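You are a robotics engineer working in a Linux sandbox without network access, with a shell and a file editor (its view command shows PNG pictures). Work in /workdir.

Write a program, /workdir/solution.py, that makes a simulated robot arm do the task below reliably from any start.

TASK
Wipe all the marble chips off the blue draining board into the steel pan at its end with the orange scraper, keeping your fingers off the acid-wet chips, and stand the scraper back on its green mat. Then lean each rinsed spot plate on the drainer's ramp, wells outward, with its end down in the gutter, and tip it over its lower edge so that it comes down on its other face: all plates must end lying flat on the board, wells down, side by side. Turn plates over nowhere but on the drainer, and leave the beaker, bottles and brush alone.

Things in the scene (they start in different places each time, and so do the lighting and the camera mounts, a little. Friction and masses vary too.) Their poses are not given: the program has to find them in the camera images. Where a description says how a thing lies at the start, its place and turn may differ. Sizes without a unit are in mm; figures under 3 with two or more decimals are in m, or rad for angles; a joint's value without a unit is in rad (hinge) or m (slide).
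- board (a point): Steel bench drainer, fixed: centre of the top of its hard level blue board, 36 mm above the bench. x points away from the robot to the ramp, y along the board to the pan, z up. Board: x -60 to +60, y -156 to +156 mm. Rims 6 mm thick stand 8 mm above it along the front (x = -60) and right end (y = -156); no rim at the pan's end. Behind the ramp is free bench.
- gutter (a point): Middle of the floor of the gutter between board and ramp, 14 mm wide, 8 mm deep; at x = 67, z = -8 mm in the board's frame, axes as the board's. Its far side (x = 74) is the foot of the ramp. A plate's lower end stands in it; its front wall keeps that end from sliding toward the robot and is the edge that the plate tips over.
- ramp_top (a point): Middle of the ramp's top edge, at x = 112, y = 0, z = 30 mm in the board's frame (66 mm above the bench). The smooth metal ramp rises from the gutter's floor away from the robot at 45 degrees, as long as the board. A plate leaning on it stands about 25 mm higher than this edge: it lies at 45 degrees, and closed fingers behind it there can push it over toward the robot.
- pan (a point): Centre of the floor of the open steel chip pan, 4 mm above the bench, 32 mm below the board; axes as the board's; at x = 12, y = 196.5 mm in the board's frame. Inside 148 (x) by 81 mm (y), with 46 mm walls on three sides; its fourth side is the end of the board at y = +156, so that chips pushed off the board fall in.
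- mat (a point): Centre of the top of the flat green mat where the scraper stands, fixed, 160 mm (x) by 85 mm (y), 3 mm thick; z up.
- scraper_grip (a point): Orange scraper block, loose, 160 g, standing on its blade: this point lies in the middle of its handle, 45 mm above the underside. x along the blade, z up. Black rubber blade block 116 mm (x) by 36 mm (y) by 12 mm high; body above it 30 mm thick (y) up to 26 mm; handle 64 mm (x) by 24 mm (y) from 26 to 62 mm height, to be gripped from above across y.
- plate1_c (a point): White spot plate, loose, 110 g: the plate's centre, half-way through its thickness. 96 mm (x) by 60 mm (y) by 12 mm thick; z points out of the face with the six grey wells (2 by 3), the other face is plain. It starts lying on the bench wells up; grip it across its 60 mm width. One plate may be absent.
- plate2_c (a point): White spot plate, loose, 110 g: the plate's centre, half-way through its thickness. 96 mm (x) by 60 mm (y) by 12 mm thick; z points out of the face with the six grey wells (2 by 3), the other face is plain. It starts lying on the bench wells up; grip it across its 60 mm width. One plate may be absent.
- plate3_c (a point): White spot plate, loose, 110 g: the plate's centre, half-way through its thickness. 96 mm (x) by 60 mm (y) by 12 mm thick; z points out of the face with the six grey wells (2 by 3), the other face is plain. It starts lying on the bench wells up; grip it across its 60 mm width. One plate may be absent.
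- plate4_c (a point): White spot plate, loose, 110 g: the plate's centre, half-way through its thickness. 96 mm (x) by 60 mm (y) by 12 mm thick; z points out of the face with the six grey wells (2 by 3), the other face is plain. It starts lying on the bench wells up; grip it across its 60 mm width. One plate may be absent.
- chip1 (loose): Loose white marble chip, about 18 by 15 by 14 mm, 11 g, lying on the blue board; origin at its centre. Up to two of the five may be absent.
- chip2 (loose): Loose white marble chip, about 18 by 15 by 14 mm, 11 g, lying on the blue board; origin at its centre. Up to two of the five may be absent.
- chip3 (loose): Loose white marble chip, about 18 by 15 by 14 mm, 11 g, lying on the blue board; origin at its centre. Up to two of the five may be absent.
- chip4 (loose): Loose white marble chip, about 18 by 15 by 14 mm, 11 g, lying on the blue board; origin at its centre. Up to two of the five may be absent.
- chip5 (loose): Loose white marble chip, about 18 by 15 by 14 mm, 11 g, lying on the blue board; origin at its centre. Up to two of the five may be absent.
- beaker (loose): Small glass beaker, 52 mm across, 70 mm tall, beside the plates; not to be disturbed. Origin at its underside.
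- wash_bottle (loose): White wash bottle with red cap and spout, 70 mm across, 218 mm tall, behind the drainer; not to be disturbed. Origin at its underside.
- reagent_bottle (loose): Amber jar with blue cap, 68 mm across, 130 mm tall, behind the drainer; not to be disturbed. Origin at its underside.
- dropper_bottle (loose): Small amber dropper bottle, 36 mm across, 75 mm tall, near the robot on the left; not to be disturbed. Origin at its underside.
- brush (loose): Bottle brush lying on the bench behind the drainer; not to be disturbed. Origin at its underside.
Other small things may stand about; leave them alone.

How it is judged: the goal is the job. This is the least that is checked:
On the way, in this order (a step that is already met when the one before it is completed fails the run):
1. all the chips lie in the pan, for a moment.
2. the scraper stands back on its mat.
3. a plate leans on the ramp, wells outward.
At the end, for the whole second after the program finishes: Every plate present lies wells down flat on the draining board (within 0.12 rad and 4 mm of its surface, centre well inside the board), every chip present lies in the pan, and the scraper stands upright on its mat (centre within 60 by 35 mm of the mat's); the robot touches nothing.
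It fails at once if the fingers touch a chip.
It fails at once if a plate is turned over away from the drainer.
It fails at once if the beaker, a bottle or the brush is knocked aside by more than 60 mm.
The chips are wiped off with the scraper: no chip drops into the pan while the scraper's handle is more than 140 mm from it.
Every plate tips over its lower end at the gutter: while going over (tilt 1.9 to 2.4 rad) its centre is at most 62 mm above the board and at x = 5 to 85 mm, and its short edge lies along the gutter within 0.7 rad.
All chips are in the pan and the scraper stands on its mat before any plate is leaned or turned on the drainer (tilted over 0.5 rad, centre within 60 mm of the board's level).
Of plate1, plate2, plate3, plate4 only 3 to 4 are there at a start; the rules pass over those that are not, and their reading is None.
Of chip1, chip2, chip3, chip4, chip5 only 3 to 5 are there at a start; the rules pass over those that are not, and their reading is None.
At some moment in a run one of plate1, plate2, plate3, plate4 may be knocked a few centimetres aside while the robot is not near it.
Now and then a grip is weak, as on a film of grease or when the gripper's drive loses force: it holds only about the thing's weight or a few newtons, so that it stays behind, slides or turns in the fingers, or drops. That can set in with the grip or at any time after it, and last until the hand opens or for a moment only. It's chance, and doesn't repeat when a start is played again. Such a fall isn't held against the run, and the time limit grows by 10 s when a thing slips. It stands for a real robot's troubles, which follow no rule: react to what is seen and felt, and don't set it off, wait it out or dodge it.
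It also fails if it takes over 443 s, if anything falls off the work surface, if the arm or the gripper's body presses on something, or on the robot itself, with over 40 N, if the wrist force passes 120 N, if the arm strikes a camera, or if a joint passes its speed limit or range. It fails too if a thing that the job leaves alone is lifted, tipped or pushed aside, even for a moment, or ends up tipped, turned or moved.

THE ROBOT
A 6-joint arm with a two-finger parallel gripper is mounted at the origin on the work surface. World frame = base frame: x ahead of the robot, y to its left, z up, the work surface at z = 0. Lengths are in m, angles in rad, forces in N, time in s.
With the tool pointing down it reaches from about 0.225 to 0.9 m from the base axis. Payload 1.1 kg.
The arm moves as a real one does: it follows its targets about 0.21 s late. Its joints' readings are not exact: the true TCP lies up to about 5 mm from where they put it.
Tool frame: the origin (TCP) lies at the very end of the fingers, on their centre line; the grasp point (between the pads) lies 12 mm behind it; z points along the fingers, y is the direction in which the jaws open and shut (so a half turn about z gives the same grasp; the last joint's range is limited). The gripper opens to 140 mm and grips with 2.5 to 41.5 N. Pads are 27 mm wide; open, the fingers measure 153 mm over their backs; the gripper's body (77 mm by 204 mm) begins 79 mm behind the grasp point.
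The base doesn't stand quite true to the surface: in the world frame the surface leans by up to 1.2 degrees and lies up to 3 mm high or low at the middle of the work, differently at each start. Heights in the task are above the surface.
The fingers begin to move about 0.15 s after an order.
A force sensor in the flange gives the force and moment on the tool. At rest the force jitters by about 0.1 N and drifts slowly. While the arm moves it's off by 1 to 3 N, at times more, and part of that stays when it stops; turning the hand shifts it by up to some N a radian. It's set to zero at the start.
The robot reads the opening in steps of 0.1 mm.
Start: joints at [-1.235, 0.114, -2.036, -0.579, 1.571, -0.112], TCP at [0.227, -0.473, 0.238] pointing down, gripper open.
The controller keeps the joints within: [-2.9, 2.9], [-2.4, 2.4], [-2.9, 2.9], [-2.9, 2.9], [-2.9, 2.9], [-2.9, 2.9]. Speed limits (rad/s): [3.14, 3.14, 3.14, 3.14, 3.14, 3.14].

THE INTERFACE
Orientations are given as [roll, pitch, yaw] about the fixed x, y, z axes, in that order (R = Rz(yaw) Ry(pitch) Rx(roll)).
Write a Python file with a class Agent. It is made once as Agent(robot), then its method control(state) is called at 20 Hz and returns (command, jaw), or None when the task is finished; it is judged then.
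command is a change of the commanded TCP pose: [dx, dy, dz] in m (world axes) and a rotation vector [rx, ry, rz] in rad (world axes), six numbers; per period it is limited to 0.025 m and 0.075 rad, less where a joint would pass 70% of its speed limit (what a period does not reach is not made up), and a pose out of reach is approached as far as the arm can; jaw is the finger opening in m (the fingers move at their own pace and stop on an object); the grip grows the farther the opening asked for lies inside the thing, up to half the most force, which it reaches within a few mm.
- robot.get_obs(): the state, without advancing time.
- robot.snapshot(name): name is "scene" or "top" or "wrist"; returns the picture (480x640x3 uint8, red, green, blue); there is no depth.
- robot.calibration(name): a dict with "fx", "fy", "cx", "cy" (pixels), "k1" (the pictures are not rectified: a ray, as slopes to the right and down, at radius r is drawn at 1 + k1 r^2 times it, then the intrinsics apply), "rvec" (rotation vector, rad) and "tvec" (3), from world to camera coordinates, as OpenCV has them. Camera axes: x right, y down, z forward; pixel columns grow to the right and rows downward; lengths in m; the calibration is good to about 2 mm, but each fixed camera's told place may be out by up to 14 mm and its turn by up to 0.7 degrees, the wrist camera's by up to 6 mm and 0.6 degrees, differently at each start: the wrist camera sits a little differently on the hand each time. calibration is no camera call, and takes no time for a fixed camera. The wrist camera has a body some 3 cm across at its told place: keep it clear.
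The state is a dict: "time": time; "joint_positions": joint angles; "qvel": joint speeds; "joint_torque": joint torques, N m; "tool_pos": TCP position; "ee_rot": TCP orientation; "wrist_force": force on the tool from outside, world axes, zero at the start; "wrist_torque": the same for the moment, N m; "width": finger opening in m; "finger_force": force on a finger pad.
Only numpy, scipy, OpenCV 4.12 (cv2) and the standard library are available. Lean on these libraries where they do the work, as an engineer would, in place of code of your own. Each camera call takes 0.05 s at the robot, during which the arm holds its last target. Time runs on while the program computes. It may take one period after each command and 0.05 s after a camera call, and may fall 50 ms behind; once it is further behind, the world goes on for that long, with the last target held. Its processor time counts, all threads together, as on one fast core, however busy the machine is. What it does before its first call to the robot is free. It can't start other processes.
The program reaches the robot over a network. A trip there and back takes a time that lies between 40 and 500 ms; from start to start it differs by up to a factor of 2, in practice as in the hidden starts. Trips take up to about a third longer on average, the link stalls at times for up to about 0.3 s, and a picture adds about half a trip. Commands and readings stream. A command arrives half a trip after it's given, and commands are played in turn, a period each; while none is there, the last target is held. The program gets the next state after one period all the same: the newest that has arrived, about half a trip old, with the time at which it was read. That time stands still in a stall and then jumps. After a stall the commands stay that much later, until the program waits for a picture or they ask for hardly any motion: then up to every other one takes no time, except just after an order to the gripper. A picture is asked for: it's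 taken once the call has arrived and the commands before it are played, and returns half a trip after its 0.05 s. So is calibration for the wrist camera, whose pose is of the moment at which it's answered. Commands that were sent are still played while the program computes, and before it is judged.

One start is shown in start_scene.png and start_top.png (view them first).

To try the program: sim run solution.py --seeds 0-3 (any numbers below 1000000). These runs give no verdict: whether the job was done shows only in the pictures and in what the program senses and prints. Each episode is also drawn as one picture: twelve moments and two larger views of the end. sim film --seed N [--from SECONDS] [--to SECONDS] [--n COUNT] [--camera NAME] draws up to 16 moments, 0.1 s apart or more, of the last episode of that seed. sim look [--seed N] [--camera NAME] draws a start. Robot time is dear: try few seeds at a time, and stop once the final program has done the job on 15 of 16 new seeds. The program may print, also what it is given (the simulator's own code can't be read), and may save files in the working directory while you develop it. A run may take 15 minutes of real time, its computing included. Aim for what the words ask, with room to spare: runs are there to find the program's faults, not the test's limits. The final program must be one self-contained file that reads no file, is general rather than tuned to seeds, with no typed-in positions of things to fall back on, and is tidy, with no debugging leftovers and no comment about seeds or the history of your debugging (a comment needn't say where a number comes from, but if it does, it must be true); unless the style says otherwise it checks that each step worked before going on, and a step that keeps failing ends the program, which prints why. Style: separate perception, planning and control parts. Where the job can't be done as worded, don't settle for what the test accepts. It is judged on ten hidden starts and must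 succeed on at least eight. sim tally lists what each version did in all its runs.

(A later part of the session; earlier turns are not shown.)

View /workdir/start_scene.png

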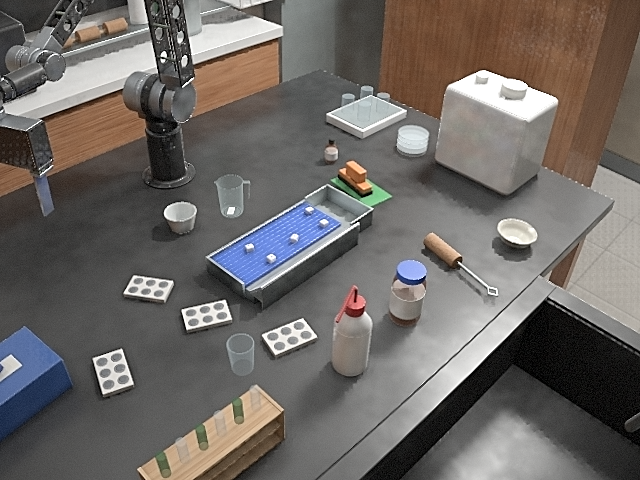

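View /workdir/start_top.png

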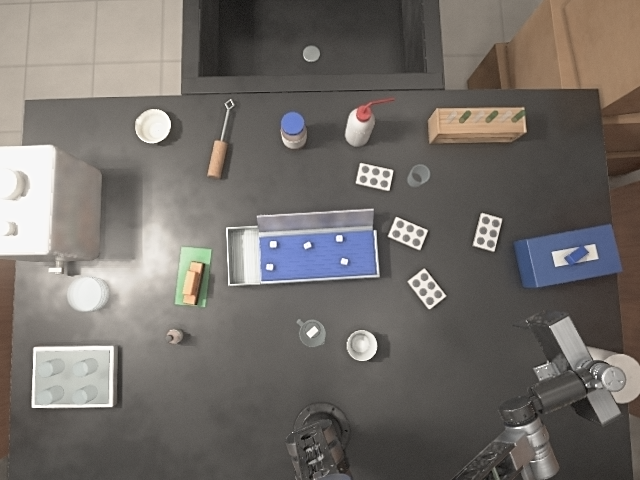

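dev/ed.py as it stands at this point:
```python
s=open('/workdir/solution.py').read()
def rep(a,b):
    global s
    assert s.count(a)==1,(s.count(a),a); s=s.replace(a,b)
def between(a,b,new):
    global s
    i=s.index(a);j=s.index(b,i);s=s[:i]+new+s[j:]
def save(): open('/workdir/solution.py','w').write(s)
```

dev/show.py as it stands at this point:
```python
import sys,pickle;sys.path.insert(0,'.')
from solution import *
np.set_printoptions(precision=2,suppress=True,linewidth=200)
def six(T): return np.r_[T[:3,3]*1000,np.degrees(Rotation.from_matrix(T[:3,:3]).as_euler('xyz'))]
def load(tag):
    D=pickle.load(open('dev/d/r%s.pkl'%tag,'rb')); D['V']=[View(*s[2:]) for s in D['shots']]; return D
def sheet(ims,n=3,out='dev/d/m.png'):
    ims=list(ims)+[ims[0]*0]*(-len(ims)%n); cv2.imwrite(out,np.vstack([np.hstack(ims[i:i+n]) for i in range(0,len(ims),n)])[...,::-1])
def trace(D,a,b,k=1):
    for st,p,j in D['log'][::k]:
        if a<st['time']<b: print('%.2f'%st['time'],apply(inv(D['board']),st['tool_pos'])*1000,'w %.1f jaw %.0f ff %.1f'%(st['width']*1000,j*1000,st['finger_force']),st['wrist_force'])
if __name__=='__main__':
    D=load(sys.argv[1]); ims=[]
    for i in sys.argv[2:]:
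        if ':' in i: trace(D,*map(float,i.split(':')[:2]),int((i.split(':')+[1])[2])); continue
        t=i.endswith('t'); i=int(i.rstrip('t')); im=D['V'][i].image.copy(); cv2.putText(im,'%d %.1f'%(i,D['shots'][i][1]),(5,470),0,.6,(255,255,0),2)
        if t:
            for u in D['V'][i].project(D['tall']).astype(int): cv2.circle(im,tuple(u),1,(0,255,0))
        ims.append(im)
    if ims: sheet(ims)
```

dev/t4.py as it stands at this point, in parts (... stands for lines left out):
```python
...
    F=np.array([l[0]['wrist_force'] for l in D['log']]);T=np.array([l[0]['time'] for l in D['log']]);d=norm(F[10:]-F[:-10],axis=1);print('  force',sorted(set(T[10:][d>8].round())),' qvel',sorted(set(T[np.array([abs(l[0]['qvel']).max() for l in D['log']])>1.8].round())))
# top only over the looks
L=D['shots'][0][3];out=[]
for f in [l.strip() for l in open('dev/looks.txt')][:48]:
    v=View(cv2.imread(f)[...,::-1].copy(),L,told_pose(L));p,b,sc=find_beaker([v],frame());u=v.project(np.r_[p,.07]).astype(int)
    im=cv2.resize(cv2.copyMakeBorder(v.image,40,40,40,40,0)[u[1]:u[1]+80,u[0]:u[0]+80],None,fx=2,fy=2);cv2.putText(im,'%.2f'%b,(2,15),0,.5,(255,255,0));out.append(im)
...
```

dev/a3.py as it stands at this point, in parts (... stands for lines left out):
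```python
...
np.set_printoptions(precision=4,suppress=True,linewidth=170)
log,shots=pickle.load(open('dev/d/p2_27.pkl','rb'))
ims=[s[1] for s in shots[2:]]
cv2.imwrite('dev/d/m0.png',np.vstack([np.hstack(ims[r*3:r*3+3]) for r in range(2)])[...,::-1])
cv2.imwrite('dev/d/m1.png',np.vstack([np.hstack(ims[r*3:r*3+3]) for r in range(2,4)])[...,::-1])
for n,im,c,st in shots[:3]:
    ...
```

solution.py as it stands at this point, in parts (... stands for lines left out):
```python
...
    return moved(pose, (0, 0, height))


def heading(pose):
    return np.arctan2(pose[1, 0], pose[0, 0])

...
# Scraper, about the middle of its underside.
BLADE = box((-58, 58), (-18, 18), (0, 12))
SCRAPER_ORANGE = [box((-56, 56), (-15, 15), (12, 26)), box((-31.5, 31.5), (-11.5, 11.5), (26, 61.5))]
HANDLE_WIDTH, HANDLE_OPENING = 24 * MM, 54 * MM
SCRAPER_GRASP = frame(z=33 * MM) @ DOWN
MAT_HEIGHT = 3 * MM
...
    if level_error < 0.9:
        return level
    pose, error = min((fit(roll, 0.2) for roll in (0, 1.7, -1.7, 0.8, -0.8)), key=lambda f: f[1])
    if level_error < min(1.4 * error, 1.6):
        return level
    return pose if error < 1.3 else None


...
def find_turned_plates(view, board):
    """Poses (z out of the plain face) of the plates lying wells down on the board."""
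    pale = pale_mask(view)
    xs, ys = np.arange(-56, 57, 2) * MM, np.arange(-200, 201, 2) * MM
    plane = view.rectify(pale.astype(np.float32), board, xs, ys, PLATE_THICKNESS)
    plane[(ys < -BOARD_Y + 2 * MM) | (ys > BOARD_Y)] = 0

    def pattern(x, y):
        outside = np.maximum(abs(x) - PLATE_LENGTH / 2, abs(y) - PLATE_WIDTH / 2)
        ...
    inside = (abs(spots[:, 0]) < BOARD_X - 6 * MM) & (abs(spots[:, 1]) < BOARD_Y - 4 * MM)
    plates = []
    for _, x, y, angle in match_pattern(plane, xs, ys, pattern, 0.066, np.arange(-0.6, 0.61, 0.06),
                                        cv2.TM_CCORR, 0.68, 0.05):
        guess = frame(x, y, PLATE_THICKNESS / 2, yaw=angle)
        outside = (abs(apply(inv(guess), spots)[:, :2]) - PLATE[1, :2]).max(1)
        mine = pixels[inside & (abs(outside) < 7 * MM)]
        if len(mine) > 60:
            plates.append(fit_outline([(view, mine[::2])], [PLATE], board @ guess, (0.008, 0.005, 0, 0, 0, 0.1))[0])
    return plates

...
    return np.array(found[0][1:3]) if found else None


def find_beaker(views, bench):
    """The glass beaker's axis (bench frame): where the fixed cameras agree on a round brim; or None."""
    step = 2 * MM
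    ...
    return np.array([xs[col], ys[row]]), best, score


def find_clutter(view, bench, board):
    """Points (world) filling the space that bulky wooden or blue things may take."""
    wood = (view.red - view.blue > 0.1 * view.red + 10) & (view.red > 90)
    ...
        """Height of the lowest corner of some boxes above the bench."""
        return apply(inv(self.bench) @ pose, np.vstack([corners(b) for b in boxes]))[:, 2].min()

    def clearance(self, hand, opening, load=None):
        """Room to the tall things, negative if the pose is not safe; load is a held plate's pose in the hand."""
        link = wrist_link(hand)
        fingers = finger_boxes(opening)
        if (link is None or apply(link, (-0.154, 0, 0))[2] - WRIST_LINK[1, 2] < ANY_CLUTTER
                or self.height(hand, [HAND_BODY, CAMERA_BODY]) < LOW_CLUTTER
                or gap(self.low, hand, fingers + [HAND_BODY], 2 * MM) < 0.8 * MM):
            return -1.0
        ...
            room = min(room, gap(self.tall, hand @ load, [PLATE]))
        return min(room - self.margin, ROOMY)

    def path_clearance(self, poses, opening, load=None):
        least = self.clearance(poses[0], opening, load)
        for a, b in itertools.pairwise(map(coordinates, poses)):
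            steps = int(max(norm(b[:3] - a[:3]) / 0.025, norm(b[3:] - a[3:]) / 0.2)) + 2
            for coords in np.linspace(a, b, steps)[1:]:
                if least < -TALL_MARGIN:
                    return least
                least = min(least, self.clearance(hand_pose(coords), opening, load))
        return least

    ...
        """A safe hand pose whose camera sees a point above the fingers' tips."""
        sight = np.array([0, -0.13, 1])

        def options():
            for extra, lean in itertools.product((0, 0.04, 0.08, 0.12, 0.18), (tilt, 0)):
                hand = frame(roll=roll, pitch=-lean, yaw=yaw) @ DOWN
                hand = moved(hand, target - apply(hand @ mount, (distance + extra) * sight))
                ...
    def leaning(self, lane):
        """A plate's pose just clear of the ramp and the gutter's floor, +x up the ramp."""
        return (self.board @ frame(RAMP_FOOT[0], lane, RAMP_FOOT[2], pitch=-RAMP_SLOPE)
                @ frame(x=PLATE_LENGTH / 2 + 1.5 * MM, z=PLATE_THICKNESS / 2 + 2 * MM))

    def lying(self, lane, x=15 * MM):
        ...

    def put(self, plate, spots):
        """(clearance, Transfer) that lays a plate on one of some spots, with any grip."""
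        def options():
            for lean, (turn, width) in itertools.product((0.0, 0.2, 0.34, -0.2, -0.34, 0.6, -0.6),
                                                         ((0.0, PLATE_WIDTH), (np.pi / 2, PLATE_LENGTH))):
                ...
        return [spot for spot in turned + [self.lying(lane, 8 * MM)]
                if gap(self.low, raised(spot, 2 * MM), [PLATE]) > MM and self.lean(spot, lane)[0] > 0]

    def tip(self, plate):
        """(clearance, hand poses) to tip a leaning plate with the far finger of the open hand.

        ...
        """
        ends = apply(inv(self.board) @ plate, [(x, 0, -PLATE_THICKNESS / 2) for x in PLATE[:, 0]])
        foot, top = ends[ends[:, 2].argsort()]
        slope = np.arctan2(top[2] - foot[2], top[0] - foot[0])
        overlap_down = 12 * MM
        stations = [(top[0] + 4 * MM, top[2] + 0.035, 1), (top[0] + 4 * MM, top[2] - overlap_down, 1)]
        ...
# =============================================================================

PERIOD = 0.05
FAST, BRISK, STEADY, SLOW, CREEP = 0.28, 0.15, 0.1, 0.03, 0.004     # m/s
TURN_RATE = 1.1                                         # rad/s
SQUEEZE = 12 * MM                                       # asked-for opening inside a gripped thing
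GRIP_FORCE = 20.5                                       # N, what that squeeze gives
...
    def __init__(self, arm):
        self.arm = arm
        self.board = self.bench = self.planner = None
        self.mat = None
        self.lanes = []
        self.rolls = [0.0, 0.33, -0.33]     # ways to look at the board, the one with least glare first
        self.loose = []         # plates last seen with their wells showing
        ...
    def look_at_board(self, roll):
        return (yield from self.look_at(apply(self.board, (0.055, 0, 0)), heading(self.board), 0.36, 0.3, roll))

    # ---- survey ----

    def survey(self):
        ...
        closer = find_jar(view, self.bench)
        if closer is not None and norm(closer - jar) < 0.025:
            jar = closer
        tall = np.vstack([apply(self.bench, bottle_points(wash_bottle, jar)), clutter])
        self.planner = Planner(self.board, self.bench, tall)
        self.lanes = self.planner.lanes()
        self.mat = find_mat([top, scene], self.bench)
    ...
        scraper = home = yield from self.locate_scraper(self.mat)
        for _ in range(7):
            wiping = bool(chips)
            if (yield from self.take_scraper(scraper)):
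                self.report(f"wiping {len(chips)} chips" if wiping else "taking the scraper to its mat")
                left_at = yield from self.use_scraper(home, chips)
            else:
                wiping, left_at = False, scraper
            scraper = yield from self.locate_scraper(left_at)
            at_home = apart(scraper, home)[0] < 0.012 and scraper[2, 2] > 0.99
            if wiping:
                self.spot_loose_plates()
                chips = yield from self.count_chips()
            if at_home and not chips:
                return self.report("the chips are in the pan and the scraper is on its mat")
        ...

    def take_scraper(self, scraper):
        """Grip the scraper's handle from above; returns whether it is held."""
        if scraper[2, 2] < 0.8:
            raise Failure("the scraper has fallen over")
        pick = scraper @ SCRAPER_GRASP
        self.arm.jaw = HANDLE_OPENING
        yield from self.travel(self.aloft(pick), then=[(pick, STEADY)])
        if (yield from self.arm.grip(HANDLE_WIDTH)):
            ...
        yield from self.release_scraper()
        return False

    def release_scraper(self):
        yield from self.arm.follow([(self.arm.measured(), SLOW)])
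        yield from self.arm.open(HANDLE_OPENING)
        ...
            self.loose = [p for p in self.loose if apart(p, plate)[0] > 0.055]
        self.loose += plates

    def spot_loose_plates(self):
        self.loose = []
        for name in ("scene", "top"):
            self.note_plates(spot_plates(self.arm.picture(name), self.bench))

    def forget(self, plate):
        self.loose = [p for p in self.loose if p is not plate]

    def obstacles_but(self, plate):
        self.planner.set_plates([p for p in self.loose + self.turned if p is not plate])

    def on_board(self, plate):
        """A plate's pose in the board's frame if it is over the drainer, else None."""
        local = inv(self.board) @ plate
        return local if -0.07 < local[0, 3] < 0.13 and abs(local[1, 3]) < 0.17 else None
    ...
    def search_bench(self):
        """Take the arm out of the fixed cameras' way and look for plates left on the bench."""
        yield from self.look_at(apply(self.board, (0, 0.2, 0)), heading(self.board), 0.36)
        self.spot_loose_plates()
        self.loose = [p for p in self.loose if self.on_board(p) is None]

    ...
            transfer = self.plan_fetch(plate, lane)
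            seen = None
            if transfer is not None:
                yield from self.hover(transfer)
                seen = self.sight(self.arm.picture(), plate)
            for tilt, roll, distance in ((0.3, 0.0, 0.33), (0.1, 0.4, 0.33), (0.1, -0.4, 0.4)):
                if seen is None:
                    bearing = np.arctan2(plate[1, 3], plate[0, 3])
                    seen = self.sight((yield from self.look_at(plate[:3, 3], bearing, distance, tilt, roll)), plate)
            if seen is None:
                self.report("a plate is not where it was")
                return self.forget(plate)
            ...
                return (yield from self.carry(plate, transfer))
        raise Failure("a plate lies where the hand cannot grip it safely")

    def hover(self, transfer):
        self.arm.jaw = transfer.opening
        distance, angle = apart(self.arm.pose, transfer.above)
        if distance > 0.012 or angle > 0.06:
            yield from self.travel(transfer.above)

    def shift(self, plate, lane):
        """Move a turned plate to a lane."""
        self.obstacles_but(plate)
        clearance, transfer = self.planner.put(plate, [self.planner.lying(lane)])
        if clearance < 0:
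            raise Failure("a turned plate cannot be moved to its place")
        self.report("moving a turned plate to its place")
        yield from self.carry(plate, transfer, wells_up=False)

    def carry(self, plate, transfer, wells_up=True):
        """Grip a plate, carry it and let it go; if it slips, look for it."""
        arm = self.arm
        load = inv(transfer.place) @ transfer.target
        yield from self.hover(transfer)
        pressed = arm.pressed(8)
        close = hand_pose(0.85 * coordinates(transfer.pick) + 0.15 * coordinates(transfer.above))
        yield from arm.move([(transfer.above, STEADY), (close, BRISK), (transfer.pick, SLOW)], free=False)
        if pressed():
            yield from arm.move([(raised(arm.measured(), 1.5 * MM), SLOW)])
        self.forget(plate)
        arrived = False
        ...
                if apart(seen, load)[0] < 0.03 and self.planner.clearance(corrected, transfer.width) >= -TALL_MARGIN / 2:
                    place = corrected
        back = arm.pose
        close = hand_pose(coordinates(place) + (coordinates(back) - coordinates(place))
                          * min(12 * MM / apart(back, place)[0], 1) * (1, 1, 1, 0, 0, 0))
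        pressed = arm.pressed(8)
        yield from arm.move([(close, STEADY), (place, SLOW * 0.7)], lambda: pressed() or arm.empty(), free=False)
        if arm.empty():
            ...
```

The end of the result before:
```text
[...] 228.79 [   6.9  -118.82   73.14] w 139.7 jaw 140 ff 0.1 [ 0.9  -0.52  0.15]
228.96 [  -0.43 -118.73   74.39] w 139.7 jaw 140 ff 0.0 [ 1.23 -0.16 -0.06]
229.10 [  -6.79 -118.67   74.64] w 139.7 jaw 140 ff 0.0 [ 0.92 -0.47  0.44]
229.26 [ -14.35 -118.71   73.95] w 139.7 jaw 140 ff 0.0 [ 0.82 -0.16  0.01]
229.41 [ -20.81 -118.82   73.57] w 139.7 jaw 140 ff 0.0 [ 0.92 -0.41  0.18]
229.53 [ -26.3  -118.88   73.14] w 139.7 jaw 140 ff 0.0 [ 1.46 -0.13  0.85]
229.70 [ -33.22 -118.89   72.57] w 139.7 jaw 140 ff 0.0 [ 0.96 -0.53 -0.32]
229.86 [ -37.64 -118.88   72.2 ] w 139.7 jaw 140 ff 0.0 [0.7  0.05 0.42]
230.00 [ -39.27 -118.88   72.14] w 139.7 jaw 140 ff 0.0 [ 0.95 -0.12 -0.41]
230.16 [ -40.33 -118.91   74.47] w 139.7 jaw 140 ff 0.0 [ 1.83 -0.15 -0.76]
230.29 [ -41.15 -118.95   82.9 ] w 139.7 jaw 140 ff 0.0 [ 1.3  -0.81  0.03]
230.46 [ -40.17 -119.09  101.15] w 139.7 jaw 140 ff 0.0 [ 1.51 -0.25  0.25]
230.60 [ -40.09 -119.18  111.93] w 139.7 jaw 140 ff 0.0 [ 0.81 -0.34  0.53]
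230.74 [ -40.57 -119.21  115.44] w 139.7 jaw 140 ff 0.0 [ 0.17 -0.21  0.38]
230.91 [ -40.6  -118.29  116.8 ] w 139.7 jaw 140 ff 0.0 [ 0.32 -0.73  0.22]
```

```bash
cd /workdir/dev; python3 - <<'E'
from ed import *
between("def find_beaker(","def find_clutter(",'''def find_brims(view, bench):
    """Axes (bench frame) of the beaker and of anything like it: glass shows little but a round brim."""
    step = 2 * MM
    xs, ys = bench_axes(step)
    plane = view.rectify(np.log(view.green + 20), bench, xs, ys, BEAKER_HEIGHT)
    slope_y, slope_x = np.gradient(cv2.GaussianBlur(plane, (0, 0), 0.6))
    edges = []
    for angle in np.arange(0, 2 * np.pi, np.pi / 12):
        c, s = np.cos(angle), np.sin(angle)
        radial = np.maximum(abs(c * slope_x + s * slope_y) - abs(c * slope_y - s * slope_x), 0)
        edges.append(np.max([np.roll(radial, (-round(r * s), -round(r * c)), (0, 1))
                             for r in BEAKER_RADIUS / step + np.array([-1.0, 0.0, 1.0])], 0))
    all_round = np.mean(np.minimum(edges, 0.015), 0) / 0.015 > 0.93
    centres = cv2.connectedComponentsWithStats(cv2.dilate(all_round.astype(np.uint8), np.ones((5, 5))))[3][1:]
    return centres * step + (xs[0], ys[0])


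''')
rep('''    xs, ys = np.arange(-56, 57, 2) * MM, np.arange(-200, 201, 2) * MM
    plane = view.rectify(pale.astype(np.float32), board, xs, ys, PLATE_THICKNESS)
    plane[(ys < -BOARD_Y + 2 * MM) | (ys > BOARD_Y)] = 0
''','''    xs, ys = np.arange(-84, 85, 2) * MM, np.arange(-200, 201, 2) * MM
    plane = view.rectify(pale.astype(np.float32), board, xs, ys, PLATE_THICKNESS)
    plane[:, abs(xs) > BOARD_X - 3 * MM] = 0.4          # steel is pale too, so it tells nothing
    plane[abs(ys) > BOARD_Y - 2 * MM] = 0.4
''')
rep("cv2.TM_CCORR, 0.68, 0.05):","cv2.TM_CCORR, 0.66, 0.052):")
rep('''        if len(mine) > 60:
''','''        if len(mine) > 60 and all(abs((inv(board) @ other)[1, 3] - y) > 0.04 for other in plates):
''')
rep('''    if level_error < min(1.4 * error, 1.6):
        return level
''','''    if level_error < 1.8 and (level_error < 1.4 * error or apart(pose, level)[1] < 0.1):
        return level
''')
between("        slope = np.arctan2(top[2]","        def options():\n            for lean, aside",'''        # Stations of the finger's inner tip: x, z and the share of the hand's lean that is left.
        # It starts deep and rises steeply, so that friction lifts the plate and does not wedge it in the gutter.
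        start = top[2] - 18 * MM
        stations = [(top[0] + 4 * MM, top[2] + 0.035, 1), (top[0] + 4 * MM, start, 1)]
        for share in np.linspace(1, 0, 9):
            reach = share * (top[0] - foot[0])
            arc = foot[2] + np.sqrt(max(PLATE_LENGTH ** 2 - reach ** 2, 0))
            stations.append((foot[0] + reach, min(start + 1.7 * (top[0] - foot[0] - reach), arc - 10 * MM), share))
        stations.append((0.03, 0.072, 0))

''')
rep("z=PLATE_THICKNESS / 2 + 2 * MM))","z=PLATE_THICKNESS / 2 + 3.5 * MM))")
rep("= 0.28, 0.15, 0.1,","= 0.25, 0.15, 0.1,")
rep("TURN_RATE = 1.1 ","TURN_RATE = 1.0 ")
# glassware as obstacles
rep('''    def spot_loose_plates(self):
        self.loose = []
        for name in ("scene", "top"):
            self.note_plates(spot_plates(self.arm.picture(name), self.bench))
''','''    def spot_loose_plates(self):
        """Find the plates on the bench, and the glassware among them, with the fixed cameras."""
        scene, top = self.arm.picture("scene"), self.arm.picture("top")
        self.loose = []
        for view in (scene, top):
            self.note_plates([p for p in spot_plates(view, self.bench) if self.on_board(p) is None])
        glass = []
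        for axis in find_brims(top, self.bench):
            brim = self.bench @ frame(*axis)
            if self.on_board(brim) is None and 0.065 < min((apart(brim, p)[0] for p in self.loose), default=1) < 0.2:
                glass.append(apply(self.bench, cylinder(axis, BEAKER_RADIUS, 0, BEAKER_HEIGHT - TALL_MARGIN)))
        self.planner.tall = np.vstack([self.tall] + glass)
''')
rep('''        self.spot_loose_plates()
        self.loose = [p for p in self.loose if self.on_board(p) is None]
''','''        self.spot_loose_plates()
''')
rep('''        tall = np.vstack([apply(self.bench, bottle_points(wash_bottle, jar)), clutter])
        self.planner = Planner(self.board, self.bench, tall)''','''        self.tall = np.vstack([apply(self.bench, bottle_points(wash_bottle, jar)), clutter])
        self.planner = Planner(self.board, self.bench, self.tall)''')
rep("        self.mat = None\n","        self.mat = self.tall = None\n")
rep('''            if wiping:
                self.spot_loose_plates()
                chips''','''            if at_home:
                self.spot_loose_plates()
            if wiping:
                chips''')
# fallen scraper
rep('''    def tip(self, plate):''','''    def stand_up(self, scraper, home):
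        """(clearance, Transfer) that takes a fallen scraper by the ends of its handle and stands it at home."""
        def options():
            side = np.sign(scraper[2, 1])
            fallen = np.arccos(scraper[2, 2])
            for lean, slant, spot, flip in itertools.product((0.6, 0.8, 0.45, 0.3), (0.15, 0.3),
                                                             (home, home @ HALF_TURN), (1, -1)):
                grasp = frame(z=0.043, roll=-side * (fallen - lean)) @ frame(yaw=flip * np.pi / 2) @ DOWN
                target = spot @ frame(z=2 * MM + BLADE[1, 1] * np.sin(slant), roll=side * slant)
                pick, place = scraper @ grasp, target @ grasp
                above, before = raised(pick, 0.11), raised(place, 0.09)
                opening = HANDLE_LENGTH + 20 * MM
                yield (min(self.path_clearance(path, opening, floor=0.045) for path in ([pick, above], [place, before])),
                       Transfer(above, pick, before, None, place, target, HANDLE_LENGTH, opening))
        return self.choose(options())

    def tip(self, plate):''')
rep("def clearance(self, hand, opening, load=None):","def clearance(self, hand, opening, load=None, floor=LOW_CLUTTER):")
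rep("[HAND_BODY, CAMERA_BODY]) < LOW_CLUTTER","[HAND_BODY, CAMERA_BODY]) < floor")
rep('''    def path_clearance(self, poses, opening, load=None):
        least = self.clearance(poses[0], opening, load)''','''    def path_clearance(self, poses, opening, load=None, floor=LOW_CLUTTER):
        least = self.clearance(poses[0], opening, load, floor)''')
rep("self.clearance(hand_pose(coords), opening, load))","self.clearance(hand_pose(coords), opening, load, floor))")
rep("HANDLE_WIDTH, HANDLE_OPENING = 24 * MM, 54 * MM","HANDLE_LENGTH, HANDLE_WIDTH, HANDLE_OPENING = 64 * MM, 24 * MM, 54 * MM")
rep('''        if scraper[2, 2] < 0.8:
            raise Failure("the scraper has fallen over")
''','')
rep('''            if (yield from self.take_scraper(scraper)):
''','''            if scraper[2, 2] < 0.8:
                left_at = yield from self.stand_scraper(scraper, home)
            elif (yield from self.take_scraper(scraper)):
''')
rep('''    def release_scraper(self):''','''    def stand_scraper(self, scraper, home):
        """Stand a fallen scraper on its mat; returns the place where it was left or lost."""
        arm = self.arm
        clearance, transfer = self.planner.stand_up(scraper, home)
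        if clearance < 0:
            raise Failure("the scraper has fallen where the hand cannot take it")
        self.report("standing the fallen scraper up")
        yield from self.descend(transfer)
        left_at = scraper
        if (yield from arm.grip(transfer.width)):
            route = self.planner.route(transfer.above, transfer.before, transfer.width)
            yield from arm.move([(pose, BRISK) for pose in [transfer.above] + route], arm.empty)
            left_at = arm.stopped_at if arm.empty() else home
            if not arm.empty():
                yield from arm.touch_down(transfer.place, 10 * MM)
        yield from arm.open(transfer.opening)
        yield from arm.follow([(raised(arm.pose, 0.1), STEADY)])
        return left_at

    def release_scraper(self):''')
rep('''        yield from self.hover(transfer)
        pressed = arm.pressed(8)
        close = hand_pose(0.85 * coordinates(transfer.pick) + 0.15 * coordinates(transfer.above))
        yield from arm.move([(transfer.above, STEADY), (close, BRISK), (transfer.pick, SLOW)], free=False)
        if pressed():
            yield from arm.move([(raised(arm.measured(), 1.5 * MM), SLOW)])
''','''        yield from self.descend(transfer)
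''')
between("    def hover(self","    def shift(","")
rep("    # ---- survey ----",'''    def hover(self, transfer):
        self.arm.jaw = transfer.opening
        distance, angle = apart(self.arm.pose, transfer.above)
        if distance > 0.012 or angle > 0.06:
            yield from self.travel(transfer.above)

    def descend(self, transfer):
        """Bring the open fingers round a thing, backing off a little if they meet the surface."""
        arm = self.arm
        yield from self.hover(transfer)
        pressed = arm.pressed(8)
        close = short_of(transfer.pick, transfer.above, 16 * MM)
        yield from arm.move([(transfer.above, STEADY), (close, BRISK), (transfer.pick, SLOW)], free=False)
        if pressed():
            yield from arm.move([(raised(arm.measured(), 1.5 * MM), SLOW)])

    # ---- survey ----''')
between("        close = hand_pose(coordinates(place)","        pressed = arm.pressed(8)\n        yield from arm.move([(close, STEADY), (place","        close = short_of(place, back, 12 * MM)\n")
rep("def heading(pose):",'''def short_of(goal, start, distance):
    """The goal pose drawn back by a distance toward where a motion starts."""
    back = start[:3, 3] - goal[:3, 3]
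    return moved(goal, back * min(distance / norm(back), 1))


def heading(pose):''')
save()
E
cd ..; cat > dev/t4.py <<'E'
from show import *
for tag in ('3528','7779','5752','1874'):
    D=load(tag);V=D['V'];B=D['board'];bench=bench_frame(B)
    for i,v in enumerate(V):
        if i>20 and v.hand is not None and v.opening>.13 and norm(apply(inv(B),v.pose[:3,3])[:2])<.2: print(tag,i,[six(inv(B)@p)[[0,1,5]].round(1).tolist() for p in find_turned_plates(v,B)])
L=D['shots'][0][3];out=[]
for f in [l.strip() for l in open('dev/looks.txt')][:80]:
    v=View(cv2.imread(f)[...,::-1].copy(),L,told_pose(L));im=v.image.copy()
    pl=spot_plates(v,frame())
    for p in pl: cv2.circle(im,tuple(v.project(p[:3,3]).astype(int)),3,(255,0,255),-1)
    for p in find_brims(v,frame()): cv2.circle(im,tuple(v.project(np.r_[p,.07]).astype(int)),13,(0,255,0),1)
    w=find_wash_bottle(v,frame());j=find_jar(v,frame())
    if w: cv2.line(im,tuple(v.project(np.r_[w[0],.178]).astype(int)),tuple(v.project(np.r_[w[1],.205]).astype(int)),(0,255,255))
    else: print('no wash',f)
    if j is None: print('no jar',f)
    find_board(v); find_mat([v],frame())
    out.append(im[90:330,290:530])
sheet(out[:40],8);sheet(out[40:],8,'dev/d/m0.png')
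E
python3 dev/t4.py
```

View /workdir/dev/d/m.png

View /workdir/dev/d/m0.png

```text
3528 21 []
3528 24 []
3528 25 [[14.0, 122.7, 0.2]]
3528 28 [[13.9, 122.7, 0.3]]
3528 29 [[15.0, 50.3, 0.1], [14.0, 122.7, 0.2]]
3528 32 [[15.0, 50.3, -0.0], [14.0, 122.7, 0.3]]
3528 33 [[15.0, 50.3, -0.0], [14.0, 122.7, 0.2], [12.2, -21.3, 0.7]]
3528 36 [[15.0, 50.3, 0.1], [14.0, 122.7, 0.2], [12.2, -21.3, 0.7]]
3528 37 [[15.0, 50.3, -0.0], [13.9, 122.7, 0.2], [12.3, -21.6, 1.2], [12.9, -92.2, -1.0]]
3528 38 [[13.8, 122.4, 0.3], [12.3, -18.9, -0.4], [15.0, 49.5, -0.2]]
7779 21 []
7779 22 []
7779 23 []
7779 26 []
7779 27 [[12.5, 125.4, -0.6]]
7779 30 [[12.8, 125.7, -0.8]]
7779 31 [[10.1, 48.7, 1.9], [12.6, 124.3, -0.6]]
7779 34 [[10.1, 48.7, 1.8], [13.0, 124.3, -0.7]]
7779 35 [[10.1, 48.8, 1.9], [13.2, -19.0, -2.0], [12.6, 124.4, -0.6]]
7779 37 [[10.3, 48.8, 1.9], [13.4, -19.0, -2.1], [13.2, 124.5, -0.5]]
7779 40 [[10.1, 48.8, 1.9], [13.2, -19.0, -2.1], [12.9, 124.3, -0.7]]
7779 41 [[10.1, 48.8, 1.9], [13.2, -19.0, -2.0], [9.8, -111.0, 1.0], [12.7, 124.5, -0.7]]
7779 42 [[10.4, 47.2, 2.3], [13.3, 123.1, -0.0], [13.3, -21.1, -1.8]]
5752 21 []
5752 24 []
5752 25 [[7.7, 115.2, -0.1]]
5752 26 [[-26.6, 115.9, -0.8]]
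5752 27 [[-27.2, 118.6, -1.1]]
5752 28 [[-27.1, 120.1, -2.4]]
5752 29 [[14.1, 115.1, 0.3]]
5752 32 [[14.1, 115.2, 0.2]]
5752 33 [[6.9, 37.9, -0.1], [14.1, 115.1, 0.2]]
5752 36 [[6.9, 37.8, -0.2], [14.1, 115.1, 0.3]]
5752 37 [[6.9, 37.9, -0.1], [6.9, -38.7, -0.0], [14.1, 115.1, 0.2]]
5752 40 [[6.9, 37.9, -0.1], [6.9, -38.8, 0.2], [14.2, 115.1, 0.2]]
5752 41 [[6.9, 37.8, -0.1], [6.8, -38.8, 0.2], [14.2, 115.1, 0.2], [6.7, -115.6, 0.0]]
1874 21 []
1874 24 []
1874 25 [[16.2, 116.7, -1.7]]
1874 28 [[16.2, 116.7, -1.8]]
1874 31 [[16.2, 116.7, -1.7]]
1874 32 [[16.2, 116.7, -1.7], [15.5, 40.1, -1.3]]
1874 35 [[16.3, 116.7, -1.7], [15.6, 40.0, -1.3]]
1874 36 [[16.3, 116.7, -1.7], [15.5, 40.0, -1.2], [15.8, -39.7, 2.0]]
1874 37 [[16.1, 116.1, -1.7], [15.6, 39.9, -1.1], [15.9, -40.2, 1.4]]
Traceback (most recent call last):
  File "/workdir/dev/t4.py", line 16, in <module>
    find_board(v); find_mat([v],frame())
                   ~~~~~~~~^^^^^^^^^^^^^
  File "/workdir/solution.py", line 406, in find_mat
    raise Failure("the green mat is not to be seen")
solution.Failure: the green mat is not to be seen
```

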